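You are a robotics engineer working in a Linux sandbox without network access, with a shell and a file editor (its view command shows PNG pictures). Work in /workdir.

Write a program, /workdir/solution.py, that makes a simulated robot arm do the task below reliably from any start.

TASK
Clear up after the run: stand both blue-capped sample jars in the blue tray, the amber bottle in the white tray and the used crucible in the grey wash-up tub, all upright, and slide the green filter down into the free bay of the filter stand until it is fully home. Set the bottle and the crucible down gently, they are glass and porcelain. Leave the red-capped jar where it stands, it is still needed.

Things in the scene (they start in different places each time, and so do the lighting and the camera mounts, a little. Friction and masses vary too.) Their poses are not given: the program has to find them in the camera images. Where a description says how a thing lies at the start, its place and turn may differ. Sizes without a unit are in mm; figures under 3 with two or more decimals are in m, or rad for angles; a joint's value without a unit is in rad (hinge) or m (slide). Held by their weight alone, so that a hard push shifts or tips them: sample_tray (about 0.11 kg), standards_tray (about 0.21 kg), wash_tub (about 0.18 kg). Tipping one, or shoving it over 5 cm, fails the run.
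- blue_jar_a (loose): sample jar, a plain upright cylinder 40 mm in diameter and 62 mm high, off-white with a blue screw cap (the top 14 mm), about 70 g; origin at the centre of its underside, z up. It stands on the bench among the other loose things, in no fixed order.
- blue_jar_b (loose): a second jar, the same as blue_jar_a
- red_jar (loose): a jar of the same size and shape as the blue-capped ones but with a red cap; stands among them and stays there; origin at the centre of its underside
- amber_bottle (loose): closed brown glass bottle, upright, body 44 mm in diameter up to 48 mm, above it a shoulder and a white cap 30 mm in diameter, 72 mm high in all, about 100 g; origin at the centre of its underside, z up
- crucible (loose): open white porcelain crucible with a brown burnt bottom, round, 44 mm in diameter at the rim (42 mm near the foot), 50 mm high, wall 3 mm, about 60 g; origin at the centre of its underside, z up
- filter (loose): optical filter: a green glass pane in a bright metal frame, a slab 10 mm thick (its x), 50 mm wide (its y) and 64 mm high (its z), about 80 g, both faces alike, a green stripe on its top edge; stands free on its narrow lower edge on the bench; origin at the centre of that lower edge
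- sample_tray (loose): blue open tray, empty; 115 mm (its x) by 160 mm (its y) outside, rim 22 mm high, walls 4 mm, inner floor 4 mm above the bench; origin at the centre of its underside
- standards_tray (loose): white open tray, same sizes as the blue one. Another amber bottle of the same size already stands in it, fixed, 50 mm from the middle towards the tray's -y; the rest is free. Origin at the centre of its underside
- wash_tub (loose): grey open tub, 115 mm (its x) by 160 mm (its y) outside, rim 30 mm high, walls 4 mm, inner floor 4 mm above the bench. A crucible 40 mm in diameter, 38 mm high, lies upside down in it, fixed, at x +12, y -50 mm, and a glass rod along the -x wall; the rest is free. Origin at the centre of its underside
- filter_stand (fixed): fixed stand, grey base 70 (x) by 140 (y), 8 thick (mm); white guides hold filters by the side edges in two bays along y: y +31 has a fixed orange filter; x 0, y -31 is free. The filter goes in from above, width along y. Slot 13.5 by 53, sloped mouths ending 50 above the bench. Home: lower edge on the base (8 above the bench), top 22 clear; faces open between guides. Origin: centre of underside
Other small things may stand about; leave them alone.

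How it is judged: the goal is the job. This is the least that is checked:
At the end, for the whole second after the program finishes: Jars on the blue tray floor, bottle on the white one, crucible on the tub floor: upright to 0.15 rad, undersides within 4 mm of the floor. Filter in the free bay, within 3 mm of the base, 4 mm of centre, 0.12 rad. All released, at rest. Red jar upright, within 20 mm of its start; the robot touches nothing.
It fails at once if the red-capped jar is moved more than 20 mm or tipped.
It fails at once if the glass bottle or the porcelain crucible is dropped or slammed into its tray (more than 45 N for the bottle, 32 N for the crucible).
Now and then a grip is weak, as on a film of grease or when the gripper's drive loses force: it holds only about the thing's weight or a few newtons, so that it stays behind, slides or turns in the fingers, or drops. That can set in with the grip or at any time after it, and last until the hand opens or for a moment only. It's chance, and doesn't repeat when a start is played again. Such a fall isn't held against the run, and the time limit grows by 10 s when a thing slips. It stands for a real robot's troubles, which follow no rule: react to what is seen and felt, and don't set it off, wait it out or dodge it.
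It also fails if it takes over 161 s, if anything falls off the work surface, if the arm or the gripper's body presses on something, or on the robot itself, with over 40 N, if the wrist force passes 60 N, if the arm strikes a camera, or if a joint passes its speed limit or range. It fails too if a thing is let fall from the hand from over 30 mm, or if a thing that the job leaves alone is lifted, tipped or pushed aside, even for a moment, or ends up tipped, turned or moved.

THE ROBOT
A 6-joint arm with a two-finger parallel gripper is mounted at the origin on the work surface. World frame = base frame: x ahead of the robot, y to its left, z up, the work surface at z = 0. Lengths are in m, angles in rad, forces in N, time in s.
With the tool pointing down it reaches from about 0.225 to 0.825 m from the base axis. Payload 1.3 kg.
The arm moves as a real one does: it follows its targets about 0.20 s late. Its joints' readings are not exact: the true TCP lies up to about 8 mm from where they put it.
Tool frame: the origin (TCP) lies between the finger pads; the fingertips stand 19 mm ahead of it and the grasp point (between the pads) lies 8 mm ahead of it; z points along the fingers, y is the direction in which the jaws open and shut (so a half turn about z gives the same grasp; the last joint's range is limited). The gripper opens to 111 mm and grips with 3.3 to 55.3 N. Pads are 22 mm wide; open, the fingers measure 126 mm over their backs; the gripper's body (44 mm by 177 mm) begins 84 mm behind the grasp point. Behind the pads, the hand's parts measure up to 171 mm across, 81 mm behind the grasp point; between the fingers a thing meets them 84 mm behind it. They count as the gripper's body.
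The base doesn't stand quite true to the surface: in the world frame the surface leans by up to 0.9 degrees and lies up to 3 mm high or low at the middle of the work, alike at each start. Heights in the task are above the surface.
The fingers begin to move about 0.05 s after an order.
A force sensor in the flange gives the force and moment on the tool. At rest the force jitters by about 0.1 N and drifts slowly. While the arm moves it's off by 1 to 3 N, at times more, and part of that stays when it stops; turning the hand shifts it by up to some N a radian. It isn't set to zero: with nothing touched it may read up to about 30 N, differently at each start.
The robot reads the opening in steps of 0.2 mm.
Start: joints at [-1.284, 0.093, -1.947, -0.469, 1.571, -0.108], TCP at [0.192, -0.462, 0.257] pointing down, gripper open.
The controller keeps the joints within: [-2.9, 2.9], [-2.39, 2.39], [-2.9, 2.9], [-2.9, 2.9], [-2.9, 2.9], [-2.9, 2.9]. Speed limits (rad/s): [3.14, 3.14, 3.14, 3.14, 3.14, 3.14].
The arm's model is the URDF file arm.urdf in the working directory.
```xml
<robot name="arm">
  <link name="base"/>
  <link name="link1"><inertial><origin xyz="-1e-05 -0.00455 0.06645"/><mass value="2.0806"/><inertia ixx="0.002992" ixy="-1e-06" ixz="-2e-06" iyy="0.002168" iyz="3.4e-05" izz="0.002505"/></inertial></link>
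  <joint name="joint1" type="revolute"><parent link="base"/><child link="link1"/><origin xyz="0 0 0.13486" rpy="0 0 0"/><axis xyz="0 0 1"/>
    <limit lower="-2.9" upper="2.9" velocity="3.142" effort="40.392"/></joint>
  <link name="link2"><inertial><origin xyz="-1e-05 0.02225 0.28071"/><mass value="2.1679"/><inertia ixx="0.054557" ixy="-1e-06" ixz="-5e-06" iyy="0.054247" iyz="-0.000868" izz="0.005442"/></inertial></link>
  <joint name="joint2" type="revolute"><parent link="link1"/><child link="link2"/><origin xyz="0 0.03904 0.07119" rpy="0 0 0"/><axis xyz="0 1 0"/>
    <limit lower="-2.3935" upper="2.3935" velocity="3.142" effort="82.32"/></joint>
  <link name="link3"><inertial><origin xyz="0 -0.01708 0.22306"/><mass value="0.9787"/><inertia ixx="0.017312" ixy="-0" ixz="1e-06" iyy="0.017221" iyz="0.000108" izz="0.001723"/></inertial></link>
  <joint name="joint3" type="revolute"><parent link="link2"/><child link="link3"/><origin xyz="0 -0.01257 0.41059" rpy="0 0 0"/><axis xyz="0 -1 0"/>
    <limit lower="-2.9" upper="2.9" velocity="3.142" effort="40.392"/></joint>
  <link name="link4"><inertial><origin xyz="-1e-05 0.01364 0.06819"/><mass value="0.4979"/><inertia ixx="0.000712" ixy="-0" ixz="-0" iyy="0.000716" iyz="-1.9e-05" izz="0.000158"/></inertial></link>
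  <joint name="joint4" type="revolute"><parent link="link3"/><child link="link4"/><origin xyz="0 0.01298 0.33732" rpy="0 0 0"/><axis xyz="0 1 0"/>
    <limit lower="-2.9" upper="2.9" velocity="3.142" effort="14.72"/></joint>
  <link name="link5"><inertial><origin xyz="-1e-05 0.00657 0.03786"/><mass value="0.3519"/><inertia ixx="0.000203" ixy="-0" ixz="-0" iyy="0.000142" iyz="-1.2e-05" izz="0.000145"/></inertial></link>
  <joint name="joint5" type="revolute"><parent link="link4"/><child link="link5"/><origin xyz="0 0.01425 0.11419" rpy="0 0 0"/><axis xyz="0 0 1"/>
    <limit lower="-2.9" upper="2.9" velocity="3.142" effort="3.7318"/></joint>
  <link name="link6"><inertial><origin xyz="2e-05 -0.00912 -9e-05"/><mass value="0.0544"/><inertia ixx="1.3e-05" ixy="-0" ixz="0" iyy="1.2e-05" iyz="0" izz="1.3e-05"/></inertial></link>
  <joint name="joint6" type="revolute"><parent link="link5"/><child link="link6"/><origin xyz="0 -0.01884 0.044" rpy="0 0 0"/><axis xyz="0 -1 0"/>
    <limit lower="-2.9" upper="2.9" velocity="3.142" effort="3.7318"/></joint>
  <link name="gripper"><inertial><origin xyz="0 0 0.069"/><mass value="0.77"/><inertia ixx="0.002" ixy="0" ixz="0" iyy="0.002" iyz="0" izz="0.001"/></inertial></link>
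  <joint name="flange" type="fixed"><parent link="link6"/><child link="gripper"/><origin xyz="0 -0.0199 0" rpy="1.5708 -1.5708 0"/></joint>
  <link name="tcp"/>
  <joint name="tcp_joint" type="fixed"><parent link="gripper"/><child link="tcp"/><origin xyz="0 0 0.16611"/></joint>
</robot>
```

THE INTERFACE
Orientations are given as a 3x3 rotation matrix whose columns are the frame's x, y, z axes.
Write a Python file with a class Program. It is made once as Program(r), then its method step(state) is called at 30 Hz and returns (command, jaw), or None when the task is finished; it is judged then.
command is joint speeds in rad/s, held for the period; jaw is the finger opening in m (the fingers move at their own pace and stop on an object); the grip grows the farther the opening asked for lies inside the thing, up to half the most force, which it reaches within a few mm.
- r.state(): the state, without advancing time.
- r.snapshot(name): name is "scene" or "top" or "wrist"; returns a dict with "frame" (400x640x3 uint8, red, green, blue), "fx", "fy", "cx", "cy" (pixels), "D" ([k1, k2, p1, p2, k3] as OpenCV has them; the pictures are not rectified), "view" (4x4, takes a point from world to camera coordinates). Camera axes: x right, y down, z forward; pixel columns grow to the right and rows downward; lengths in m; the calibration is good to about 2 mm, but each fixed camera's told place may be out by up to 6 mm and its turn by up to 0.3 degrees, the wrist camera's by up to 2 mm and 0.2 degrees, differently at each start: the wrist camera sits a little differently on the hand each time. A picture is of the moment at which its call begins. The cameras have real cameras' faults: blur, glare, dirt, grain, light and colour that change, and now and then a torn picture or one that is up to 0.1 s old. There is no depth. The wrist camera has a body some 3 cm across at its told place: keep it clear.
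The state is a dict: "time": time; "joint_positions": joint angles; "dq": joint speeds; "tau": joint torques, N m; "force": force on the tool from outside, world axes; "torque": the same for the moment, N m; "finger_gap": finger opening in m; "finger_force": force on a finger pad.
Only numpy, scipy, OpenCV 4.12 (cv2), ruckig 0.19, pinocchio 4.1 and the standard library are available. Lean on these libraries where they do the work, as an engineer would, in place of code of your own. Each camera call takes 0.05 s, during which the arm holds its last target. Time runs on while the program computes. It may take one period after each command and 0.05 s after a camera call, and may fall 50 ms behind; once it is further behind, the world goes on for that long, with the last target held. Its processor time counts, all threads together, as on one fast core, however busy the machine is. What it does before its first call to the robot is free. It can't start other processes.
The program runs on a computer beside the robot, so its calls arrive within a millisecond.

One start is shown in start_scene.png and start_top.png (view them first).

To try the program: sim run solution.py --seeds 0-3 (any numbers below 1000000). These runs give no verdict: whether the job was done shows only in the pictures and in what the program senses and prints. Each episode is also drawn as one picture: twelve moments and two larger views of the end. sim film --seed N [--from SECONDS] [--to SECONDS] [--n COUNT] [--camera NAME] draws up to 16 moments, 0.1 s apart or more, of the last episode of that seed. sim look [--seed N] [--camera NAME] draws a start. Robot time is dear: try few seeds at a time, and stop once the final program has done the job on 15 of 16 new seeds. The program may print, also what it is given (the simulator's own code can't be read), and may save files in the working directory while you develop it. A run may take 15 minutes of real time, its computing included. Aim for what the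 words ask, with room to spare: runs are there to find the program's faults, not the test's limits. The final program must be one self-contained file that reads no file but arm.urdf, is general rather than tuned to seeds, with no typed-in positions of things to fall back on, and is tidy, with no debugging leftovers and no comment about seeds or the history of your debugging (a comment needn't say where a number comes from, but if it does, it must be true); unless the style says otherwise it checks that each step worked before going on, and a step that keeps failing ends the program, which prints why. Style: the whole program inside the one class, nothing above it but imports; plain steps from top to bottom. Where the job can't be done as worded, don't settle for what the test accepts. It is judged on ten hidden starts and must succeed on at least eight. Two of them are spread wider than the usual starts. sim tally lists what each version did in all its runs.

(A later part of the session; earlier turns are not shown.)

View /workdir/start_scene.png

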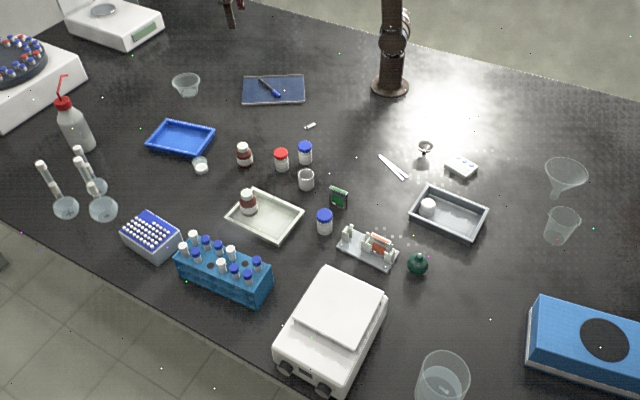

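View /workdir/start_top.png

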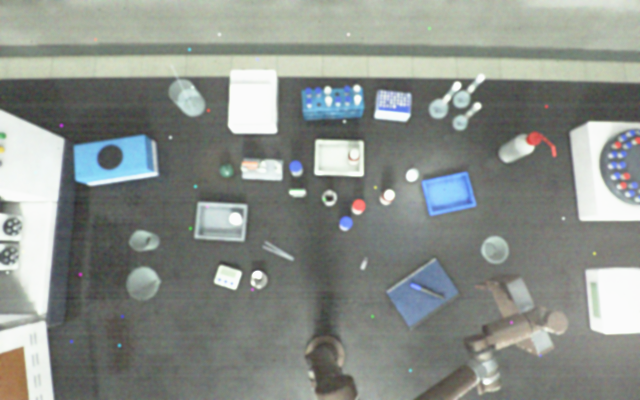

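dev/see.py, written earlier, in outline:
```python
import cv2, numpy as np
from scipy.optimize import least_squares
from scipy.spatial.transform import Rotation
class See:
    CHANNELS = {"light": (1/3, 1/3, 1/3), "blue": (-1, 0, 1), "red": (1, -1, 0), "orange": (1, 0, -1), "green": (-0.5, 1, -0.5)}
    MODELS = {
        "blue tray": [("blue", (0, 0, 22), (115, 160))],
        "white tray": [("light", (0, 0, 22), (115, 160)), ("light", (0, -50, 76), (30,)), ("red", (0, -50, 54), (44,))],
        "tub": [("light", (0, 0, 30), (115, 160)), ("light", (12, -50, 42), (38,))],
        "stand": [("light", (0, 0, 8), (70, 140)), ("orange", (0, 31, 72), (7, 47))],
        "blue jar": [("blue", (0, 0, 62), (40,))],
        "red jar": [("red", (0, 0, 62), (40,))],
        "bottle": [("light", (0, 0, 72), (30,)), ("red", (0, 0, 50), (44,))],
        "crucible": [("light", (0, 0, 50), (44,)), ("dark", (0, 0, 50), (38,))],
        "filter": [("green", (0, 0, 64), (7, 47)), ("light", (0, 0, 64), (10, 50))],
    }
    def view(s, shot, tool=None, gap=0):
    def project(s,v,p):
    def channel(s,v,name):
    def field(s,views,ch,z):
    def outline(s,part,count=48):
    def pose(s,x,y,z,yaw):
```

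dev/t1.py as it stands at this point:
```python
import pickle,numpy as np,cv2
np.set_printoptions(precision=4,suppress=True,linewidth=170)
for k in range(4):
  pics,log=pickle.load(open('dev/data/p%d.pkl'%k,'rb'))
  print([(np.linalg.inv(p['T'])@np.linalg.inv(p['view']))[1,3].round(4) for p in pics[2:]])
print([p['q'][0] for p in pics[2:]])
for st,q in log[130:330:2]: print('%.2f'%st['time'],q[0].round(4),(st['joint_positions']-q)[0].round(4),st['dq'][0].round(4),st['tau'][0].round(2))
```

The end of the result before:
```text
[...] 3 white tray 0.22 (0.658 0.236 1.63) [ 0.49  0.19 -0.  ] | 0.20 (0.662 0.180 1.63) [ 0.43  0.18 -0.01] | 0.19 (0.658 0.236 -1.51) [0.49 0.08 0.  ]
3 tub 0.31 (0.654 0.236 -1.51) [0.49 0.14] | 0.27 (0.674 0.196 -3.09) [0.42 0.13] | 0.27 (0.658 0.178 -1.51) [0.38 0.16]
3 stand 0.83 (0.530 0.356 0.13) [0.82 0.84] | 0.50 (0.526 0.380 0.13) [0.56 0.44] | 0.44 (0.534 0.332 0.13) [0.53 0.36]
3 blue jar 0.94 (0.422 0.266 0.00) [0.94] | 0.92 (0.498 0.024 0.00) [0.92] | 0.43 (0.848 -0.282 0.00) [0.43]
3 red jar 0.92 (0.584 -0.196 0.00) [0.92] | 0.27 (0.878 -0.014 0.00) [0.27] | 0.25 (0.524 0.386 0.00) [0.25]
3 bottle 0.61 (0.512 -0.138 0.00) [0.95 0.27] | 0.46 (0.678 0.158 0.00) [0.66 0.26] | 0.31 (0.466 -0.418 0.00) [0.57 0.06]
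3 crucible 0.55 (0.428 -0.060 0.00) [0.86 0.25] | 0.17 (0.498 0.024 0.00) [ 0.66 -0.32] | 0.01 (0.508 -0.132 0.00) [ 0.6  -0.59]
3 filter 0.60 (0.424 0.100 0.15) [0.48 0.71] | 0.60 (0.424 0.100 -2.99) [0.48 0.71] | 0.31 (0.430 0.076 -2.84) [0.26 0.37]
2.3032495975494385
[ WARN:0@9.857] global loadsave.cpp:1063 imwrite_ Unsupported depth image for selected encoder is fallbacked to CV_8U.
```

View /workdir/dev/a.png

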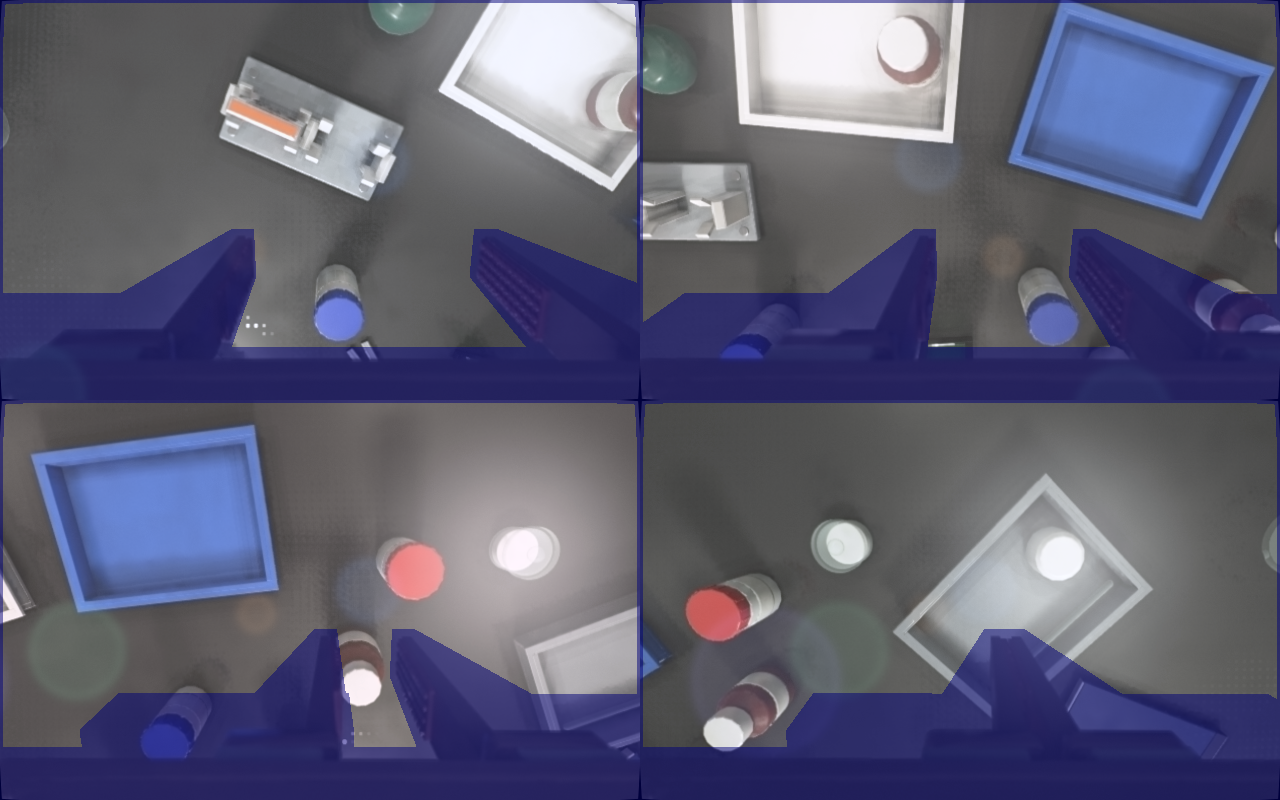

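```bash
cd /workdir; cat >> dev/see.py <<'E'
    def edges(s,v,parts,T,reach):
        rows=[]
        steps=np.linspace(-reach,reach,41)
        for k,part in enumerate(parts):
            p,n=s.outline(part)
            line=(p[:,None]+steps[:,None]*n[:,None])@T[:3,:3].T+T[:3,3]
            uv=s.project(v,line).astype(np.float32)
            ok=cv2.remap(v["mask"],uv,None,cv2.INTER_NEAREST).all(1)
            val=cv2.remap(s.channel(v,part[0]),uv,None,cv2.INTER_CUBIC)
            px=np.linalg.norm(uv[:,-1]-uv[:,0],axis=1)/40
            fall=-cv2.GaussianBlur(np.gradient(val,axis=1),(0,1),max(.8,.6/np.median(px)))/px[:,None]
            j=(fall*(1-.5*(steps/reach)**2))[:,1:-1].argmax(1)+1
            i=np.arange(len(j))
            for _ in range(3): j=np.clip(j+np.stack([fall[i,j-1],fall[i,j],fall[i,j+1]]).argmax(0)-1,1,39)
            a,b,c=fall[i,j-1],fall[i,j],fall[i,j+1]
            ok&=(b>3)&(b>=a)&(b>=c)
            d=steps[j]+(steps[1]-steps[0])*.5*(a-c)/np.minimum(a-2*b+c,-1e-6)
            at=(p+d[:,None]*n)@T[:3,:3].T+T[:3,3]
            nrm=np.cross(at-v["eye"],np.cross(n,[0,0,1])@T[:3,:3].T); nrm/=np.linalg.norm(nrm,axis=1,keepdims=True)
            nrm*=np.sign(np.sum(nrm*(n@T[:3,:3].T),1))[:,None]
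            rows.append(np.c_[p,at,nrm,n,np.full(len(p),k)][ok])
        return np.vstack(rows)
E
cat > dev/t3.py <<'E'
import pickle,time,sys
sys.path.insert(0,'dev')
from see import *
np.set_printoptions(precision=2,suppress=True,linewidth=170)
s=See()
s.MODELS['blue tray']=[("blue",(0,0,22),(123,168))]
s.MODELS['white tray'][0]=("light",(0,0,22),(123,168))
s.MODELS['tub'][0]=("light",(0,0,30),(123,168))
s.MODELS['crucible']=s.MODELS['crucible'][:1]
for k in range(4):
    pics,log=pickle.load(open('dev/data/p%d.pkl'%k,'rb'))
    views=[s.view(pics[0])]+[s.view(p,p['T'],p['gap']) for p in pics[2:]]
    for kind in s.MODELS:
        if kind=='crucible': continue
        sc,T,ss=s.search(views[:5],kind)[0]
        parts=s.MODELS[kind]
        if kind in('white tray','tub','bottle'): parts=parts[:1]
        x=np.r_[T[:3,3],np.arctan2(T[1,0],T[0,0]),np.zeros(len(parts))]
        for reach in(.008,.005,.004):
            Es=[s.edges(v,parts,s.pose(*x[:4]),reach) for v in views[1:]];E=np.vstack(Es)
            def res(x,E=E):
                T=s.pose(*x[:4]); return np.sum(((E[:,:3]+E[:,9:12]*x[4:][E[:,12].astype(int)][:,None])@T[:3,:3].T+T[:3,3]-E[:,3:6])*E[:,6:9],1)*1000
            r=least_squares(res,x,loss='cauchy',f_scale=.7,x_scale=.001);x=r.x
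        per=[]
        for e in Es:
            if len(e)>35*len(parts):
                q=least_squares(lambda d:res(x+np.r_[d,np.zeros(len(x)-2)],e),[0,0],loss='cauchy',f_scale=.5,x_scale=.001); per.append('%.1f,%.1f'%tuple(q.x*1000))
            else: per.append('-')
        print(k,kind,np.round(ss,2),x[:3]*1000,'%.3f'%x[3],'grow',x[4:]*1000,'med %.2f'%np.median(abs(r.fun)),' '.join(per))
E
python dev/t3.py
```

```text
0 blue tray [0.86] [535.23 348.47  -2.31] -3.059 grow [1.42] med 0.37 - - -0.2,-0.3 0.6,0.5 -0.1,-0.1 - - -
0 white tray [0.83 0.66 0.36] [ 454.9  -316.34    3.3 ] 0.009 grow [1.33] med 0.25 0.1,-0.2 - - - - - - -
0 tub [0.81 0.68] [711.68  13.44   3.62] 0.191 grow [1.26] med 0.59 - -0.5,0.4 0.7,0.2 - - - - -
0 stand [0.88 0.46] [ 598.38 -193.      1.18] 0.045 grow [ 0.69 -0.25] med 0.52 -0.2,1.2 0.4,-0.3 1.3,-0.5 - - - -0.9,-0.1 -0.4,2.2
0 blue jar [0.89] [566.03 -41.45  -0.01] -0.048 grow [0.28] med 0.63 - -0.1,0.2 0.9,0.4 - - - -0.8,0.4 -
0 red jar [0.7] [417.85  17.08  -7.61] 0.188 grow [1.54] med 0.40 - - - - - - - -
0 bottle [0.92 0.3 ] [527.37  54.45  -0.12] -0.164 grow [0.58] med 0.38 - - 0.5,0.2 - - -0.4,-0.3 - -
0 filter [0.52 0.55] [438.62 221.59   2.71] -2.925 grow [-0.52  0.99] med 0.18 - - - -0.0,0.2 0.1,-0.6 - - -
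1 blue tray [0.7] [715.19 -47.51   2.22] 0.009 grow [1.06] med 0.43 - - - - - - - -
1 white tray [0.71 0.5  0.08] [545.87 213.99  -1.35] 0.052 grow [0.75] med 0.36 - - 0.2,-0.1 0.5,1.3 -0.2,0.3 -0.9,-0.1 - -
1 tub [0.7  0.53] [476.17 419.16  -2.52] -0.015 grow [0.6] med 0.35 - - 0.0,-0.4 0.3,0.3 -0.5,-0.2 - - -
1 stand [0.68 0.48] [ 375.45 -379.82    5.41] 0.047 grow [-0.22  0.81] med 0.36 -0.0,-0.5 - - - - - - -
1 blue jar [0.8] [ 566.61 -141.07    0.57] -0.213 grow [0.] med 0.45 -0.1,-0.7 0.6,-0.2 - - - - -0.3,0.3 -0.1,0.7
1 red jar [0.8] [543.    26.62  -1.23] -0.337 grow [-0.07] med 0.46 - - 0.3,-0.1 - - - - -
1 bottle [0.77 0.11] [451.61 -89.8   -0.69] -0.044 grow [-0.23] med 0.18 - -0.1,-0.0 - - - - - -
1 filter [0.3  0.26] [ 405.47 -169.37   -8.39] -1.702 grow [0.14 0.62] med 0.25 - 0.0,0.0 - - - - - -
2 blue tray [0.83] [446.09 409.29  -5.22] -0.178 grow [0.93] med 0.57 - - - - - - - -
2 white tray [0.85 0.64 0.29] [ 701.84 -150.56    4.68] 0.056 grow [1.24] med 0.44 - - - - - - - -
2 tub [0.88 0.87] [ 435.16 -366.59    4.13] -0.125 grow [0.88] med 0.38 0.2,-0.1 - - - - - - -
2 stand [0.83 0.8 ] [678.45  63.36   0.2 ] 0.145 grow [0.37 0.15] med 0.46 - -0.2,-0.2 0.5,-0.1 - - -0.3,-0.1 - -
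2 blue jar [0.93] [ 545.06 -102.8     0.95] 0.690 grow [0.69] med 0.47 -0.8,-0.8 0.3,0.2 - - - - - -
2 red jar [0.93] [486.23 -43.49  -1.46] -0.019 grow [0.04] med 0.27 - - - - - - - -
2 bottle [0.93 0.3 ] [ 541.88 -212.24    3.57] 0.135 grow [-0.09] med 0.37 -0.2,-0.3 0.5,-0.1 - - - - -0.5,-0.3 -0.6,0.8
2 filter [0.61 0.73] [560.79 -23.97   1.75] 1.020 grow [0.7 0.5] med 0.30 - 0.1,0.0 0.9,-0.4 - - - -0.8,0.6 -
3 blue tray [0.89] [661.23 -17.64   1.85] 3.009 grow [1.08] med 0.48 - 0.1,-0.0 0.8,-0.2 - - 0.1,-0.2 -0.5,1.0 -
3 white tray [0.91 0.65 0.23] [676.46 209.46   0.74] 0.061 grow [1.15] med 0.42 - - 0.3,0.1 1.0,0.2 - - - -
3 tub [0.8  0.82] [ 443.85 -371.7     4.44] 0.157 grow [0.49] med 0.33 0.1,-0.3 - - - - - - -0.3,0.4
3 stand [0.82 0.84] [529.3  357.8   -1.95] 0.149 grow [-0.01 -0.  ] med 0.57 - - 0.0,-1.5 0.4,0.4 -1.0,0.1 - - -
3 blue jar [0.94] [421.63 266.06   0.62] 0.001 grow [-0.72] med 0.33 - - - 0.0,0.3 -0.0,-0.4 - - -
3 red jar [0.92] [ 583.45 -195.48    2.71] -0.154 grow [-0.25] med 0.46 -0.4,-0.8 0.5,-0.0 1.0,-0.4 - - - -0.4,0.3 -0.5,0.6
3 bottle [0.95 0.27] [ 512.17 -139.49    1.13] -0.034 grow [-0.24] med 0.45 - 0.6,-0.1 - - - - - -
3 filter [0.48 0.71] [423.19  98.9   -1.51] 0.220 grow [0.07 0.48] med 0.24 - - -0.1,-0.4 0.1,0.3 - - - -
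```

```bash
cd /workdir; cat > solution.py <<'E'
import cv2
import numpy as np
import pinocchio as pin
import ruckig
from scipy.optimize import least_squares
from scipy.spatial.transform import Rotation


class Program:
    """Clears the bench: jars, bottle and crucible to their trays, the filter into its stand.

    The job is one generator (job) that yields joint speeds; step takes one value per period.
    A hand pose is (x, y, z, yaw, pitch) of the grasp point; a thing's pose is a 4x4 matrix.
    """

    PERIOD = 1 / 30
    GRASP_AHEAD = 0.008
    HOVER = 0.125
    TRIES = 4

    # Colour channels, as weights on red, green and blue.
    CHANNELS = {"light": (1 / 3, 1 / 3, 1 / 3), "dark": (-1 / 3, -1 / 3, -1 / 3),
                "blue": (-1, 0, 1), "orange": (1, 0, -1), "red": (1, -1, 0),
                "green": (-0.5, 1, -0.5)}

    # A thing is known by level outlines: (channel that is higher inside, centre, size), in mm.
    # One size is a circle, two a rectangle. The trays' rims show a lip 5 mm wide.
    OUTLINES = {
        "blue tray": [("blue", (0, 0, 22), (125, 170))],
        "white tray": [("light", (0, 0, 22), (125, 170)), ("light", (0, -50, 76), (30,))],
        "tub": [("light", (0, 0, 30), (125, 170)), ("light", (12, -50, 42), (38,))],
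        "stand": [("light", (0, 0, 8), (70, 140)), ("orange", (0, 31, 72), (7, 47))],
        "blue jar": [("blue", (0, 0, 62), (40,))],
        "red jar": [("red", (0, 0, 62), (40,))],
        "bottle": [("light", (0, 0, 72), (30,))],
        "filter": [("green", (0, 0, 64), (7, 47)), ("light", (0, 0, 64), (10, 50))],
        "crucible": [("light", (0, 0, 50), (44,)), ("dark", (0, 0, 50), (38,))],
    }
    # Softer outlines that help to tell things apart, but are not measured from.
    MARKS = {"white tray": [("red", (0, -50, 54), (44,))], "bottle": [("red", (0, 0, 54), (44,))],
             "crucible": [("dark", (0, 0, 50), (30,))]}

    # Things to move: width between the jaws, height of the grip, height in all.
    GRIPS = {"blue jar": (0.040, 0.040, 0.062), "bottle": (0.044, 0.034, 0.072),
             "crucible": (0.044, 0.034, 0.050), "filter": (0.010, 0.056, 0.064)}

    # The map of the bench on which things are searched for.
    CELL = 0.002
    CORNER = np.array([0.16, -0.70])
    GRID = (360, 700)

    def __init__(self, r):
        cv2.setNumThreads(1)
        self.robot = r
        self.model = pin.buildModelFromUrdf("arm.urdf")
        self.data = self.model.createData()
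        self.tcp = self.model.getFrameId("tcp")
        self.jaw = 0.0
        self.bench = np.zeros(3)
        self.things = {}
        self.steps = self.job()

    def step(self, state):
        self.state = state
        try:
            return next(self.steps), self.jaw
        except StopIteration:
            self.say("Job done.")
        except RuntimeError as reason:
            self.say(f"Stopped: {reason}")
        return None

    def say(self, text):
        print(f"[{self.state['time']:5.1f} s] {text}")

    # ------------------------------------------------------------------ the job

    def job(self):
        self.joints = np.array(self.state["joint_positions"])
        hand = self.hand()
        self.target = np.r_[hand[:3, 3], self.yaw_of(hand), 0.0]
        yield from self.survey()
        yield from self.put_away("filter", "stand", (0, -0.031, 0.008))
        yield from self.put_away("blue jar 1", "blue tray", (0, 0.036, 0.004))
        yield from self.put_away("blue jar 2", "blue tray", (0, -0.036, 0.004))
        yield from self.put_away("bottle", "white tray", (0, 0.025, 0.004))
        yield from self.put_away("crucible", "tub", (0.003, 0.025, 0.004))
        yield from self.move(z=0.2)
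        yield from self.settle()

    def survey(self):
        """Finds everything, from the top camera and a sweep of the wrist camera."""
        views = [self.look("top")]
        for bearing in (-0.75, -0.38, 0.0, 0.38, 0.75):
            yield from self.move(0.6 * np.array([np.cos(bearing), np.sin(bearing)]), 0.37, bearing)
            yield from self.settle()
            if len(views) == 1:
                self.joints = np.array(self.state["joint_positions"])
            views.append(self.look("wrist"))
        self.identify(views)

    def identify(self, views):
        for name in ("blue tray", "white tray", "tub", "stand", "blue jar 1", "blue jar 2",
                     "red jar", "bottle", "filter", "crucible"):
            kind = self.kind(name)
            found = [(score, pose) for score, pose in self.search(views, kind)
                     if all(self.distance(pose[:2, 3], other) > 0.01 for other in self.things)]
            if not found or found[0][0] < 0.2:
                raise RuntimeError(f"the {name} is not to be seen")
            self.things[name] = self.fit(views[1:], kind, found[0][1], z_slack=0.01)[0]
            self.say(f"{name} {[(round(s, 2), p[:2, 3].round(3)) for s, p in found[:3]]} {self.things[name][:3, 3].round(4)}") #DBG
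        places = np.array([pose[:3, 3] for pose in self.things.values()])
        self.bench = least_squares(lambda plane: np.r_[places[:, :2] @ plane[:2] + plane[2] - places[:, 2],
                                                       0.05 * plane[:2]],
                                   np.zeros(3), loss="soft_l1", f_scale=0.001).x
        self.say(f"bench {self.bench}") #DBG
        for pose in self.things.values():
            pose[2, 3] = self.bench_z(pose[:2, 3])
        self.clutter = self.find_clutter(views)

    def put_away(self, name, holder, spot):
        for _ in range(self.TRIES):
            if not (yield from self.pick(name)):
                continue
            goal = self.things[holder] @ self.pose(*spot)
            if name == "filter":
                yield from self.insert_filter(spot)
            else:
                yield from self.set_down(name, goal, holder)
            self.things[name] = goal
            yield from self.settle()
            pose, seen = self.fit([self.look("wrist")], self.kind(name), goal)
            self.say(f"{name} placed {(pose[:3, 3] - goal[:3, 3]).round(4)} {seen:.2f}") #DBG
            return
        raise RuntimeError(f"the {name} could not be put away in {self.TRIES} tries")

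    def pick(self, name):
        """Measures the thing from close by, grips it and lifts it. True if it came along."""
        kind = self.kind(name)
        width, grip, _ = self.GRIPS[kind]
        self.jaw = max(width + 0.03, 0.06)
        yield from self.move(self.things[name][:2, 3], self.HOVER, self.grip_yaw(name))
        yield from self.settle()
        pose, seen = self.fit([self.look("wrist")], kind, self.things[name])
        self.say(f"{name} seen {(pose[:3, 3] - self.things[name][:3, 3]).round(4)} {seen:.2f}") #DBG
        if seen < 0.35:
            return False
        self.things[name] = pose
        self.jaw = width + 0.022
        yaw = self.grip_yaw(name) if name == "filter" else None
        yield from self.align(pose[:2, 3], self.HOVER - 0.02, yaw)
        if not (yield from self.move(z=pose[2, 3] + grip, speed=0.1, max_force=12)):
            yield from self.move(z=self.HOVER)
            return False
        yield from self.settle()
        yield from self.set_jaw(0.0)
        self.say(f"gap {self.state['finger_gap']:.4f} f {self.state['finger_force']:.1f}") #DBG
        pose[:3, 3] -= self.hand()[:3, 1] * ((pose[:3, 3] - self.hand()[:3, 3]) @ self.hand()[:3, 1])
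        self.held = np.linalg.inv(self.hand()) @ pose
        self.in_hand(kind)
        yield from self.move(z=pose[2, 3] + grip + 0.02, speed=0.1)
        yield from self.settle()
        self.in_hand(kind)
        yield from self.move(z=pose[2, 3] + grip + 0.1)
        return True

    def in_hand(self, kind):
        pose, seen = self.fit([self.look("wrist")], kind, self.hand() @ self.held, z_slack=0.003)
        held = np.linalg.inv(self.hand()) @ pose
        self.say(f"  in hand {(held[:3, 3] - self.held[:3, 3]).round(4)} {seen:.2f} gap {self.state['finger_gap']:.4f} f {self.state['finger_force']:.1f}") #DBG
        return pose

    def set_down(self, name, goal, holder):
        kind = self.kind(name)
        width, grip, _ = self.GRIPS[kind]
        yaw = self.nearest_yaw(self.yaw_of(self.things[holder]) + np.pi / 2, goal[:2, 3])
        yield from self.move(goal[:2, 3], None, yaw)
        yield from self.settle()
        self.in_hand(kind)
        yield from self.move(z=goal[2, 3] + grip + 0.012, speed=0.12)
        yield from self.settle()
        yield from self.touch_down(goal[2, 3] + grip - 0.008)
        self.say(f"touch {self.hand()[2, 3] - goal[2, 3] - grip:.4f}") #DBG
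        yield from self.set_jaw(width + 0.022)
        yield from self.move(z=self.HOVER, speed=0.2)

    def insert_filter(self, spot):
        width, grip, _ = self.GRIPS["filter"]
        bay = self.things["stand"] @ self.pose(*spot)
        yaw = self.nearest_yaw(self.yaw_of(bay) + np.pi / 2, bay[:2, 3], 2 * np.pi)
        yield from self.move(bay[:2, 3], None, yaw)
        yield from self.move(z=bay[2, 3] + grip + 0.075)
        for _ in range(3):
            yield from self.settle()
            self.things["stand"], seen = self.fit([self.look("wrist")], "stand", self.things["stand"])
            bay = self.things["stand"] @ self.pose(*spot)
            held = self.in_hand("filter")
            miss = bay[:2, 3] - held[:2, 3]
            turn = self.wrap(self.yaw_of(bay) + np.pi / 2 - self.target[3], np.pi)
            self.say(f"stand {bay[:3, 3].round(4)} {seen:.2f} miss {miss.round(4)} {turn:.3f}") #DBG
            yield from self.move(self.target[:2] + miss, None, self.target[3] + turn)
            if np.linalg.norm(miss) < 0.001:
                break
        yield from self.move(z=bay[2, 3] + grip + 0.05, speed=0.1)
        yield from self.settle()
        yield from self.touch_down(bay[2, 3] + grip - 0.008, 6.0, 0.012)
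        self.say(f"touch {self.hand()[2, 3] - bay[2, 3] - grip:.4f}") #DBG
        yield from self.set_jaw(0.04)
        yield from self.move(z=self.HOVER, speed=0.2)

    # ------------------------------------------------------------------ room for the fingers

    @staticmethod
    def kind(name):
        return name.rstrip(" 12")

    def bench_z(self, xy):
        return self.bench[:2] @ xy + self.bench[2]

    def distance(self, points, name):
        """How far points (x, y) lie outside the named thing, seen from above."""
        pose = self.things[name]
        local = (points - pose[:2, 3]) @ pose[:2, :2]
        size = np.array(self.OUTLINES[self.kind(name)][0][2]) / 2000
        if len(size) == 1:
            return np.linalg.norm(local, axis=-1) - 0.022
        return np.linalg.norm(np.maximum(np.abs(local) - size, 0), axis=-1)

    def grip_yaw(self, name):
        """The hand's yaw for a grip: across the filter's faces, else where the fingers have room."""
        pose = self.things[name]
        centre = pose[:2, 3]
        if name == "filter":
            return self.nearest_yaw(self.yaw_of(pose) + np.pi / 2, centre)
        finger = np.array([(x, side * y) for x in (-0.013, 0, 0.013) for y in (0.033, 0.048)
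                           for side in (-1, 1)])

        def merit(yaw):
            points = centre + finger @ self.pose(0, 0, 0, yaw)[:2, :2].T
            room = min(self.distance(points, other).min() for other in self.things if other != name)
            room = min(room, self.clutter[self.cells(points)].min() + 0.005, 0.03)
            return room - 0.002 * abs(yaw - bearing)

        bearing = np.arctan2(centre[1], centre[0])
        return max(bearing + np.linspace(-np.pi / 2, np.pi / 2, 25), key=merit)

    def nearest_yaw(self, yaw, xy, period=np.pi):
        """An equal yaw that keeps the last joint well within its range."""
        bearing = np.arctan2(xy[1], xy[0])
        turn = self.wrap(yaw - bearing, period)
        return bearing + (turn if abs(turn) < 2.6 else self.wrap(turn, np.pi))

    # ------------------------------------------------------------------ moving

    def hand(self, joints=None):
        """The tool frame, moved to the grasp point, by the joints' readings or for given joints."""
        joints = np.array(self.state["joint_positions"]) if joints is None else joints
        pin.framesForwardKinematics(self.model, self.data, joints)
        return self.data.oMf[self.tcp].homogeneous @ self.pose(0, 0, self.GRASP_AHEAD)

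    def speeds_to(self, target):
        """Joint speeds that bring the arm's target to a hand pose in one period."""
        turn = Rotation.from_euler("ZYX", [target[3], target[4], np.pi]).as_matrix()
        joints = self.joints.copy()
        for _ in range(4):
            hand = self.hand(joints)
            error = np.r_[target[:3] - hand[:3, 3], pin.log3(turn @ hand[:3, :3].T)]
            jacobian = pin.computeFrameJacobian(self.model, self.data, joints, self.tcp,
                                                pin.LOCAL_WORLD_ALIGNED)
            joints += np.linalg.solve(jacobian, error)
        speeds = (joints - self.joints) / self.PERIOD
        if np.abs(joints).max() > 2.85 or np.abs(speeds).max() > 3.0:
            raise RuntimeError(f"the hand pose {np.round(target, 2)} is out of reach")
        self.joints, self.target = joints, np.array(target)
        return speeds

    def move(self, xy=None, z=None, yaw=None, pitch=None, speed=0.4, max_force=None):
        """Moves the hand in a straight line. False if a push above max_force stopped it."""
        goal = self.target.copy()
        for index, value in ((slice(2), xy), (2, z), (3, yaw), (4, pitch)):
            if value is not None:
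                goal[index] = value
        order = ruckig.InputParameter(5)
        order.current_position, order.target_position = self.target, goal
        order.max_velocity = [speed] * 3 + [1.3, 0.8]
        order.max_acceleration = [0.8] * 3 + [3.0, 2.0]
        order.max_jerk = [5.0] * 3 + [20.0, 15.0]
        order.synchronization = ruckig.Synchronization.Phase
        path = ruckig.Trajectory(5)
        ruckig.Ruckig(5).calculate(order, path)
        free = np.array(self.state["force"])
        for time in np.arange(0, path.duration, self.PERIOD) + self.PERIOD:
            if max_force and np.linalg.norm(self.state["force"] - free) > max_force:
                yield self.speeds_to(np.r_[self.hand()[:3, 3], self.target[3:]])
                return False
            yield self.speeds_to(path.at_time(min(time, path.duration))[0])
        return True

    def settle(self):
        """Waits until the arm has caught up with its target."""
        still = 0
        for tick in range(30):
            yield np.zeros(6)
            still = still + 1 if np.abs(self.state["dq"]).max() < 0.015 else 0
            if tick >= 8 and still >= 3:
                return

    def align(self, xy, z, yaw):
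        """Moves, then takes out what the joints' friction left of the way."""
        yield from self.move(xy, z, yaw)
        yield from self.settle()
        yield from self.move(self.target[:2] + xy - self.hand()[:2, 3])

    def set_jaw(self, opening):
        """Opens or shuts the jaws and waits for them to stop."""
        self.jaw = opening
        gaps = []
        while len(gaps) < 45 and (len(gaps) < 8 or np.ptp(gaps[-4:]) > 0.0003):
            yield np.zeros(6)
            gaps.append(self.state["finger_gap"])

    def touch_down(self, lowest, push=2.5, speed=0.008):
        """Creeps down, giving way sideways, until the load is carried or lowest is reached."""
        free = np.array(self.state["force"])
        while self.target[2] > lowest:
            force = self.state["force"] - free
            if force[2] > push:
                yield self.speeds_to(np.r_[self.target[:2], self.target[2] + 0.2 * speed, self.target[3:]])
                return
            side = force[:2] - np.clip(force[:2], -2.0, 2.0)
            velocity = np.r_[np.clip(0.0008 * side, -0.008, 0.008), -speed, 0, 0]
            yield self.speeds_to(self.target + velocity * self.PERIOD)

    # ------------------------------------------------------------------ seeing

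    def look(self, camera):
        """The median of three pictures, rectified and white-balanced, with the gripper masked."""
        shots = [self.robot.snapshot(camera) for _ in range(3)]
        shot = shots[-1]
        a, b, c = (each["frame"] for each in shots)
        frame = np.maximum(np.minimum(a, b), np.minimum(np.maximum(a, b), c))
        lens = np.array([[shot["fx"], 0, shot["cx"]], [0, shot["fy"], shot["cy"]], [0, 0, 1]])
        maps = cv2.initUndistortRectifyMap(lens, np.array(shot["D"]), None, lens, frame.shape[1::-1],
                                           cv2.CV_32FC1)
        grey = np.median(frame[:300:4, ::4].reshape(-1, 3), axis=0) + 1
        image = cv2.remap(np.float32(frame), *maps, cv2.INTER_LINEAR) * np.float32(grey.mean() / grey)
        mask = cv2.remap(np.ones(frame.shape[:2], np.uint8), *maps, cv2.INTER_NEAREST)
        view = {"image": image, "projection": lens @ shot["view"][:3],
                "eye": np.linalg.inv(shot["view"])[:3, 3]}
        if camera == "wrist":
            self.state = self.robot.state()
            mask[352:] = 0
            # Finger and carriage, each by two sections: (half width, height in the hand, thickness).
            for sections in (((0.010, 0.011, 0.007), (0.015, -0.074, 0.028)),
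                             ((0.016, -0.072, 0.050), (0.016, -0.084, 0.050))):
                for side in (-1, 1):
                    corners = np.array([(x * half, side * (self.state["finger_gap"] / 2 + y * thick), z)
                                        for half, z, thick in sections for x in (-1, 1) for y in (0, 1)])
                    pixels = self.project(view, self.apply(self.hand(), corners))
                    cv2.fillConvexPoly(mask, cv2.convexHull(pixels.astype(np.int32)), 0)
        view["mask"] = cv2.erode(mask, np.ones((5, 5)), borderValue=0)
        return view

    def channel(self, view, name):
        if name not in view:
            view[name] = view["image"] @ np.float32(self.CHANNELS[name])
        return view[name]

    def on_map(self, view, picture, height):
        """A picture of a view, drawn on the map as if all in it were at this height."""
        plane = np.array([[0, self.CELL, self.CORNER[0]], [self.CELL, 0, self.CORNER[1]],
                          [0, 0, height], [0, 0, 1]])
        plane[2] += self.bench @ plane[[0, 1, 3]]
        return cv2.warpPerspective(picture, view["projection"] @ plane, self.GRID[::-1],
                                   flags=cv2.INTER_LINEAR | cv2.WARP_INVERSE_MAP)

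    def cells(self, points):
        index = np.round((points[:, :2] - self.CORNER) / self.CELL).astype(int)
        return tuple(np.clip(index, 0, np.array(self.GRID) - 1).T)

    def edge_map(self, views, channel, height):
        """Edge directions averaged over the views: only edges at this height add up."""
        total, count = np.zeros((2, *self.GRID), np.float32), np.zeros(self.GRID, np.float32)
        for view in views:
            picture = cv2.GaussianBlur(self.on_map(view, self.channel(view, channel), height), (0, 0), 1)
            mask = self.on_map(view, view["mask"], height)
            dx, dy = cv2.Sobel(picture, -1, 0, 1), cv2.Sobel(picture, -1, 1, 0)
            weight = mask / np.sqrt(dx * dx + dy * dy + 64 ** 2)
            total += dx * weight, dy * weight
            count += mask
        return total / np.maximum(count, 1.5)

    def find_clutter(self, views):
        """A map of the distance to anything unlisted that stands up from the bench in all views."""
        votes, count = np.zeros(self.GRID), np.zeros(self.GRID)
        for view in views:
            light, green = (self.on_map(view, self.channel(view, name), 0.03) for name in ("light", "green"))
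            mask = self.on_map(view, view["mask"], 0.03)
            votes += mask * ((cv2.morphologyEx(light, cv2.MORPH_TOPHAT, np.ones((41, 41))) > 30) | (green > 15))
            count += mask
        taken = np.argwhere(votes > 0.8 * np.maximum(count, 2))
        for name in self.things:
            taken = taken[self.distance(self.CORNER + self.CELL * taken, name) > 0.012]
        free = np.ones(self.GRID, np.uint8)
        free[tuple(taken.T)] = 0
        return cv2.distanceTransform(cv2.medianBlur(free, 3), cv2.DIST_L2, 3) * self.CELL

    @staticmethod
    def outline_points(outline, count=48):
        """Points along an outline, in m, and its outward normals there."""
        _, centre, size = outline
        if len(size) == 1:
            angle = np.linspace(0, 2 * np.pi, count, endpoint=False)
            normals = np.c_[np.cos(angle), np.sin(angle), np.zeros(count)]
            return (normals * size[0] / 2 + centre) / 1000, normals
        points, normals = [], []
        for out, along in ((0, 1), (1, 0)):
            for side in (-1, 1):
                for share in np.linspace(-0.4, 0.4, max(5, round(count * size[along] / sum(size) / 2))):
                    normals.append(side * np.eye(3)[out])
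                    points.append(normals[-1] * size[out] / 2 + np.eye(3)[along] * share * size[along])
        return (np.array(points) + centre) / 1000, np.array(normals)

    def search(self, views, kind):
        """Likely poses of a kind of thing on the whole bench, as (score, pose), the best first."""
        outlines = self.OUTLINES[kind] + self.MARKS.get(kind, [])
        maps = [self.edge_map(views, channel, centre[2] / 1000) for channel, centre, _ in outlines]
        # The edges' flow into a shape is the sum of their divergence over its area.
        inflow = -cv2.Sobel(maps[0][0], -1, 0, 1) - cv2.Sobel(maps[0][1], -1, 1, 0)
        half = np.array(outlines[0][2]) / 2000 / self.CELL
        is_round = len(half) == 1
        reach = int(np.linalg.norm(half)) + 2
        x, y = np.mgrid[-reach:reach + 1, -reach:reach + 1]
        best, best_yaw = np.full(self.GRID, -np.inf, np.float32), np.zeros(self.GRID)
        for yaw in [0.0] if is_round else np.arange(0, np.pi, min(0.15, 2.5 / half.max())):
            if is_round:
                depth = half[0] - np.hypot(x, y)
            else:
                depth = np.minimum(half[0] - abs(x * np.cos(yaw) + y * np.sin(yaw)),
                                   half[1] - abs(y * np.cos(yaw) - x * np.sin(yaw)))
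            match = cv2.filter2D(inflow, -1, np.float32(np.clip(depth + 0.5, 0, 1)))
            best_yaw[match > best] = yaw
            best = np.maximum(best, match)
        samples = [self.outline_points(outline) for outline in outlines]
        found = []
        for _ in range(40):
            cell = np.unravel_index(best.argmax(), self.GRID)
            cv2.circle(best, (int(cell[1]), int(cell[0])), 10, -1e9, -1)
            xy = self.CORNER + self.CELL * np.array(cell)
            for flip in [0.0] if is_round else [0.0, np.pi]:
                pose = self.pose(*xy, self.bench_z(xy), best_yaw[cell] + flip)
                scores = []
                for edges, (points, normals) in zip(maps, samples):
                    rows, columns = self.cells(self.apply(pose, points))
                    scores.append(-np.sum(edges[:, rows, columns].T * (normals @ pose[:2, :3].T), 1).mean())
                found.append((float(np.mean(scores)), pose))
        return sorted(found, key=lambda each: -each[0])

    def find_edges(self, view, outline, pose, reach):
        """Looks across an outline for its edge. Each row: the model's point and normal, then a
        point and the normal of the plane of sight in which the edge lies. Also counts the points
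        that were in sight."""
        points, normals = self.outline_points(outline)
        steps = np.linspace(-reach, reach, 41)
        pixels = np.float32(self.project(view, self.apply(pose, points[:, None] + steps[:, None] * normals[:, None])))
        clear = cv2.remap(view["mask"], pixels, None, cv2.INTER_NEAREST)
        profile = cv2.remap(self.channel(view, outline[0]), pixels, None, cv2.INTER_CUBIC)
        pitch = np.linalg.norm(pixels[:, -1] - pixels[:, 0], axis=1, keepdims=True) / 40
        fall = -cv2.GaussianBlur(np.gradient(profile, axis=1), (0, 1), max(0.8, 0.6 / np.median(pitch))) / pitch
        before, peak, after = fall[:, :-2], fall[:, 1:-1], fall[:, 2:]
        strength = (peak >= before) * (peak > after) * (peak > 3) * clear[:, 1:-1] * peak
        index = (np.sqrt(np.abs(strength)) * (1 - 0.5 * (steps[1:-1] / reach) ** 2)).argmax(1)
        chosen = np.arange(len(index)), index
        bend = np.minimum(before[chosen] - 2 * peak[chosen] + after[chosen], -1e-6)
        offset = steps[index + 1] + (steps[1] - steps[0]) * 0.5 * (before[chosen] - after[chosen]) / bend
        edge = self.apply(pose, points + offset[:, None] * normals)
        across = np.cross(edge - view["eye"], np.cross(normals, [0, 0, 1]) @ pose[:3, :3].T)
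        across /= np.linalg.norm(across, axis=1, keepdims=True)
        in_sight = clear[:, 20] > 0
        return np.c_[points, normals, edge, across][in_sight & (strength[chosen] > 0)], in_sight.sum()

    def fit(self, views, kind, guess, z_slack=0.0015):
        """Refines a pose on the edges in the views. Also gives the share of the outlines that agrees."""
        outlines = self.OUTLINES[kind]
        turns = len(outlines[0][2]) == 2

        def posed(change):
            pose = guess @ self.pose(0, 0, 0, change[3] * turns / 30)
            pose[:3, 3] += change[:3] / 1000
            return pose

        def misses(change):
            """In mm. The last unknown is how much glare and blur swell the outlines."""
            points = self.apply(posed(change), edges[:, :3] + edges[:, 3:6] * change[4] / 1000)
            return 1000 * np.sum((points - edges[:, 6:9]) * edges[:, 9:], axis=1)

        # Neighbouring edge points err alike, so the guess is given more weight than one of them.
        prior = np.array([0.03, 0.03, 0.002 / z_slack, 0.03, 2.0])
        change = np.zeros(5)
        for reach in (0.008, 0.004, 0.002):
            found = [self.find_edges(view, outline, posed(change), reach)
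                     for view in views for outline in outlines]
            edges = np.vstack([rows for rows, _ in found])
            if len(edges) < 8:
                return guess.copy(), 0.0
            change = least_squares(lambda c: np.r_[self.soften(misses(c), reach * 250), prior * c], change).x
        return posed(change), np.sum(np.abs(misses(change)) < 1.0) / sum(count for _, count in found)

    # ------------------------------------------------------------------ geometry

    @staticmethod
    def soften(misses, scale):
        """Residuals whose squares make a Cauchy loss."""
        return np.sign(misses) * scale * np.sqrt(np.log1p((misses / scale) ** 2))

    @staticmethod
    def pose(x, y, z, yaw=0.0):
        cos, sin = np.cos(yaw), np.sin(yaw)
        return np.array([[cos, -sin, 0, x], [sin, cos, 0, y], [0, 0, 1, z], [0, 0, 0, 1]])

    @staticmethod
    def apply(matrix, points):
        return points @ matrix[:3, :3].T + matrix[:3, 3]

    def project(self, view, points):
        rays = self.apply(view["projection"], points)
        return rays[..., :2] / rays[..., 2:]

    @staticmethod
    def yaw_of(pose):
        return np.arctan2(pose[1, 0], pose[0, 0])

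    @staticmethod
    def wrap(angle, period):
        return (angle + period / 2) % period - period / 2
E
cat > dev/tail.py <<'E'

import pickle, os, time as _t
np.set_printoptions(precision=4,suppress=True,linewidth=200)
_Base=Program
class Program(_Base):
    def __init__(s,r):
        super().__init__(r); s.log=[]; s.looks=[]; s.text=[]
        s.fn='dev/data/r%03d.pkl'%len([f for f in os.listdir('dev/data') if f[0]=='r']); print(s.fn)
    def look(s,camera):
        v=super().look(camera)
        s.looks.append(dict(cam=camera,t=s.state['time'],image=np.clip(v['image'],0,255).astype(np.uint8),mask=v['mask'],projection=v['projection'],eye=v['eye'],hand=s.hand(),gap=s.state['finger_gap']))
        return v
    def step(s,st):
        try: o=super().step(st)
        except Exception:
            import traceback; print(traceback.format_exc()); o=None
        s.log.append((st,s.target.copy(),s.jaw,s.hand()))
        if o is None or (st['time']>158 and not s.text):
            s.text=[1]; pickle.dump((s.looks,s.log,s.things,s.bench),open(s.fn,'wb'))
        return o
E
cat > dev/go.sh <<'E'
cd /workdir; cat solution.py dev/tail.py > dev/run.py; sim run dev/run.py --seeds $1
E
time bash dev/go.sh 4-5
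```

```text
seed 4: ran (88.23 s, 3.03 s of it while the program computed)
  peaks (forces smoothed over 0.04 s; joint_speed as a share of its limit): {'wrist_N': 9.51, 'joint_speed': 0.46}
  printed:
    dev/data/r000.pkl
    [  8.7 s] blue tray [(0.84, array([ 0.71 , -0.114])), (0.84, array([ 0.71 , -0.114])), (0.46, array([ 0.708, -0.094]))] [ 0.7131 -0.1161 -0.0017]
    [  8.7 s] white tray [(0.56, array([ 0.56 , -0.332])), (0.37, array([0.668, 0.1  ])), (0.3, array([ 0.56 , -0.332]))] [ 0.5613 -0.3318  0.0005]
    [  8.7 s] tub [(0.71, array([0.668, 0.1  ])), (0.42, array([0.668, 0.1  ])), (0.31, array([0.648, 0.102]))] [ 0.6687  0.0995 -0.0038]
    [  8.7 s] stand [(0.65, array([0.486, 0.338])), (0.45, array([0.486, 0.36 ])), (0.43, array([0.486, 0.408]))] [ 0.4854  0.3399 -0.0039]
    [  8.7 s] blue jar 1 [(0.82, array([0.46 , 0.164])), (0.81, array([0.472, 0.016])), (0.38, array([ 0.836, -0.278]))] [ 0.4609  0.1643 -0.008 ]
    [  8.7 s] blue jar 2 [(0.81, array([0.472, 0.016])), (0.38, array([ 0.836, -0.278])), (0.33, array([ 0.836, -0.026]))] [ 0.4724  0.0153 -0.008 ]
    [  8.7 s] red jar [(0.74, array([ 0.406, -0.014])), (0.33, array([ 0.416, -0.032])), (0.28, array([ 0.874, -0.012]))] [ 0.4114 -0.0203 -0.0005]
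    [  8.7 s] bottle [(0.53, array([ 0.51, -0.14])), (0.29, array([ 0.846, -0.538])), (0.29, array([0.27 , 0.218]))] [ 0.5109 -0.1403 -0.002 ]
    [  8.7 s] filter [(0.44, array([0.536, 0.064])), (0.44, array([0.536, 0.064])), (0.24, array([0.846, 0.054]))] [ 0.5365  0.0633 -0.007 ]
    [  8.7 s] crucible [(0.33, array([ 0.432, -0.1  ])), (0.25, array([0.25, 0.22])), (0.12, array([ 0.878, -0.492]))] [ 0.4294 -0.0972 -0.0049]
    [  8.7 s] bench [ 0.0084 -0.0115 -0.0087]
    [ 14.1 s] filter seen [-0.0017  0.0018  0.0001] 1.00
    [ 16.8 s] gap 0.0099 f 27.6
    [ 16.9 s]   in hand [-0.0009  0.0004 -0.0001] 0.96 gap 0.0099 f 27.6
    [ 17.9 s]   in hand [-0.001   0.0005 -0.0001] 0.96 gap 0.0099 f 27.6
    [ 22.5 s]   in hand [-0.0012  0.0008 -0.0001] 0.95 gap 0.0099 f 27.6
    [ 22.5 s] stand [ 0.4838  0.3108 -0.0004] 0.84 miss [-0.0029  0.0029] 0.011
    [ 23.4 s]   in hand [-0.0012  0.0006 -0.0001] 0.95 gap 0.0099 f 27.6
    [ 23.4 s] stand [ 0.4838  0.3107 -0.0002] 0.93 miss [0.0004 0.    ] -0.002
    [ 26.2 s] touch 0.0332
    [ 27.8 s] filter placed [-0.0011 -0.0011  0.0001] 0.99
    [ 29.9 s] blue jar 1 seen [-0.0009  0.0005  0.    ] 0.98
    [ 32.8 s] gap 0.0393 f 27.6
    [ 33.0 s]   in hand [-0.0014  0.0013 -0.0002] 0.62 gap 0.0393 f 27.6
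    [ 34.0 s]   in hand [-0.0011  0.0006 -0.0005] 0.60 gap 0.0393 f 27.6
    [ 37.4 s]   in hand [-0.0006  0.0006 -0.0006] 0.37 gap 0.0393 f 27.6
    [ 40.5 s] touch 0.0008
    [ 42.2 s] blue jar 1 placed [ 0.0008 -0.003  -0.    ] 0.54
    [ 44.7 s] blue jar 2 seen [-0.0001  0.0012  0.0001] 0.96
    [ 47.5 s] gap 0.0393 f 27.6
    [ 47.6 s]   in hand [-0.0011  0.0009 -0.0004] 0.62 gap 0.0393 f 27.6
    [ 48.7 s]   in hand [-0.0004  0.0007 -0.0007] 0.62 gap 0.0393 f 27.6
    [ 52.0 s]   in hand [ 0.0018 -0.0009  0.    ] 0.41 gap 0.0393 f 27.6
    [ 55.0 s] touch 0.0020
    [ 56.7 s] blue jar 2 placed [ 0.0003 -0.0027  0.    ] 0.54
    [ 58.9 s] bottle seen [-0.0019  0.0007 -0.    ] 1.00
    [ 61.7 s] gap 0.0433 f 27.6
    [ 61.9 s]   in hand [-0.002   0.0007 -0.0001] 1.00 gap 0.0433 f 27.6
    [ 62.9 s]   in hand [-0.0021  0.0006 -0.0001] 1.00 gap 0.0433 f 27.6
    [ 65.8 s]   in hand [-0.0012  0.0008 -0.0005] 0.89 gap 0.0433 f 27.6
    [ 68.9 s] touch 0.0005
    [ 70.8 s] bottle placed [-0.0011 -0.0026 -0.    ] 0.98
    [ 72.5 s] crucible seen [0.0002 0.0006 0.0001] 1.00
    [ 75.7 s] gap 0.0433 f 27.6
    [ 75.9 s]   in hand [-0.0012  0.0011 -0.0006] 0.92 gap 0.0433 f 27.6
    [ 76.9 s]   in hand [-0.0013  0.0011 -0.0006] 0.95 gap 0.0435 f 17.7
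    [ 80.8 s]   in hand [-0.0014  0.0004 -0.0003] 0.96 gap 0.0435 f 17.7
    [ 84.0 s] touch 0.0002
    [ 85.8 s] crucible placed [ 0.0021 -0.0006  0.0001] 0.94
    [ 86.9 s] Job done.
seed 5: ran (90.1 s, 3.1 s of it while the program computed)
  peaks (forces smoothed over 0.04 s; joint_speed as a share of its limit): {'wrist_N': 9.98, 'joint_speed': 0.43}
  printed:
    dev/data/r000.pkl
    [  8.7 s] blue tray [(0.77, array([0.42 , 0.356])), (0.77, array([0.42 , 0.356])), (0.48, array([0.422, 0.336]))] [ 0.4168  0.3604 -0.0115]
    [  8.7 s] white tray [(0.54, array([ 0.622, -0.014])), (0.34, array([ 0.57 , -0.362])), (0.32, array([ 0.622, -0.014]))] [ 0.6222 -0.0139 -0.0022]
    [  8.7 s] tub [(0.7, array([ 0.57 , -0.362])), (0.43, array([ 0.57 , -0.362])), (0.29, array([ 0.568, -0.384]))] [ 0.5717 -0.3617  0.0006]
    [  8.7 s] stand [(0.65, array([0.63 , 0.244])), (0.48, array([0.636, 0.308])), (0.42, array([0.632, 0.264]))] [ 0.6296  0.243  -0.002 ]
    [  8.7 s] blue jar 1 [(0.87, array([ 0.614, -0.148])), (0.79, array([0.54 , 0.254])), (0.37, array([ 0.838, -0.278]))] [ 0.6148 -0.1502 -0.002 ]
    [  8.7 s] blue jar 2 [(0.79, array([0.54 , 0.254])), (0.37, array([ 0.838, -0.278])), (0.3, array([ 0.826, -0.12 ]))] [ 0.5414  0.2555 -0.008 ]
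    [  8.7 s] red jar [(0.68, array([ 0.41 , -0.008])), (0.33, array([ 0.876, -0.014])), (0.25, array([ 0.878, -0.116]))] [ 0.416  -0.0133  0.0011]
    [  8.7 s] bottle [(0.41, array([0.506, 0.018])), (0.3, array([ 0.806, -0.286])), (0.3, array([ 0.846, -0.542]))] [ 0.5063  0.0195 -0.005 ]
    [  8.7 s] filter [(0.44, array([0.432, 0.076])), (0.44, array([0.432, 0.076])), (0.27, array([0.412, 0.07 ]))] [ 0.4304  0.0764 -0.0064]
    [  8.7 s] crucible [(0.44, array([ 0.522, -0.216])), (0.1, array([ 0.878, -0.496])), (0.05, array([ 0.792, -0.486]))] [ 0.5222 -0.2167 -0.0016]
    [  8.7 s] bench [ 0.0141 -0.0123 -0.0117]
    [ 13.8 s] filter seen [-0.0006  0.0005  0.0001] 0.99
    [ 16.6 s] gap 0.0099 f 27.6
    [ 16.7 s]   in hand [-0.001   0.0022 -0.0001] 0.87 gap 0.0099 f 27.6
    [ 17.8 s]   in hand [-0.0009  0.002  -0.0001] 0.95 gap 0.0099 f 27.6
    [ 21.2 s]   in hand [-0.0011  0.0003 -0.    ] 1.00 gap 0.0099 f 27.6
    [ 21.2 s] stand [0.6234 0.2141 0.0022] 0.81 miss [-0.0038  0.0044] 0.004
    [ 22.1 s]   in hand [-0.0009  0.0007 -0.    ] 1.00 gap 0.0099 f 27.6
    [ 22.1 s] stand [0.6238 0.2141 0.0022] 0.84 miss [ 0.0005 -0.0001] 0.002
    [ 24.9 s] touch 0.0336
    [ 26.5 s] filter placed [-0.003  -0.0005  0.    ] 0.92
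    [ 30.1 s] blue jar 1 seen [-0.003   0.0024 -0.    ] 1.00
    [ 32.9 s] gap 0.0393 f 27.5
    [ 33.0 s]   in hand [-0.0014  0.0023 -0.    ] 0.76 gap 0.0393 f 27.5
    [ 34.0 s]   in hand [ 0.      0.0026 -0.0005] 0.76 gap 0.0393 f 27.5
    [ 39.1 s]   in hand [-0.002  -0.0015 -0.0005] 0.28 gap 0.0393 f 27.5
    [ 42.0 s] touch 0.0028
    [ 43.9 s] blue jar 1 placed [0.0017 0.003  0.    ] 0.58
    [ 46.3 s] blue jar 2 seen [-0.003  -0.0004 -0.    ] 0.98
    [ 49.2 s] gap 0.0393 f 27.6
    [ 49.3 s]   in hand [-0.0025  0.0014  0.0001] 0.88 gap 0.0393 f 27.6
    [ 50.3 s]   in hand [-0.0024  0.0016 -0.    ] 0.94 gap 0.0393 f 27.6
    [ 53.5 s]   in hand [-0.0007  0.0017 -0.0005] 0.53 gap 0.0393 f 27.6
    [ 56.5 s] touch 0.0016
    [ 58.4 s] blue jar 2 placed [0.0018 0.0024 0.    ] 0.52
    [ 60.8 s] bottle seen [-0.0015  0.0001 -0.    ] 1.00
    [ 63.7 s] gap 0.0433 f 27.6
    [ 63.9 s]   in hand [-0.0017  0.001  -0.0004] 0.95 gap 0.0433 f 27.6
    [ 64.9 s]   in hand [-0.0019  0.0009 -0.0004] 0.97 gap 0.0433 f 27.6
    [ 68.0 s]   in hand [-0.0013  0.0012 -0.0003] 0.75 gap 0.0433 f 27.6
    [ 71.2 s] touch 0.0000
    [ 73.0 s] bottle placed [0.0023 0.0011 0.    ] 0.79
    [ 76.1 s] crucible seen [-0.0024  0.0018  0.0001] 1.00
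    [ 78.9 s] gap 0.0427 f 27.6
    [ 79.1 s]   in hand [-0.0016  0.0017 -0.0005] 0.99 gap 0.0427 f 27.6
    [ 80.1 s]   in hand [-0.0016  0.0017 -0.0005] 1.00 gap 0.0427 f 27.6
    [ 82.7 s]   in hand [-0.0015  0.0018 -0.0006] 0.99 gap 0.0427 f 27.6
    [ 85.8 s] touch 0.0002
    [ 87.6 s] crucible placed [-0.0011 -0.0024  0.    ] 1.00
    [ 88.8 s] Job done.
seed 4 drawn, picture: /workdir/pics/film_8_4.png
seed 5 drawn, picture: /workdir/pics/film_8_5.png
2 run

real	1m25.389s
user	0m0.021s
sys	0m0.011s
```

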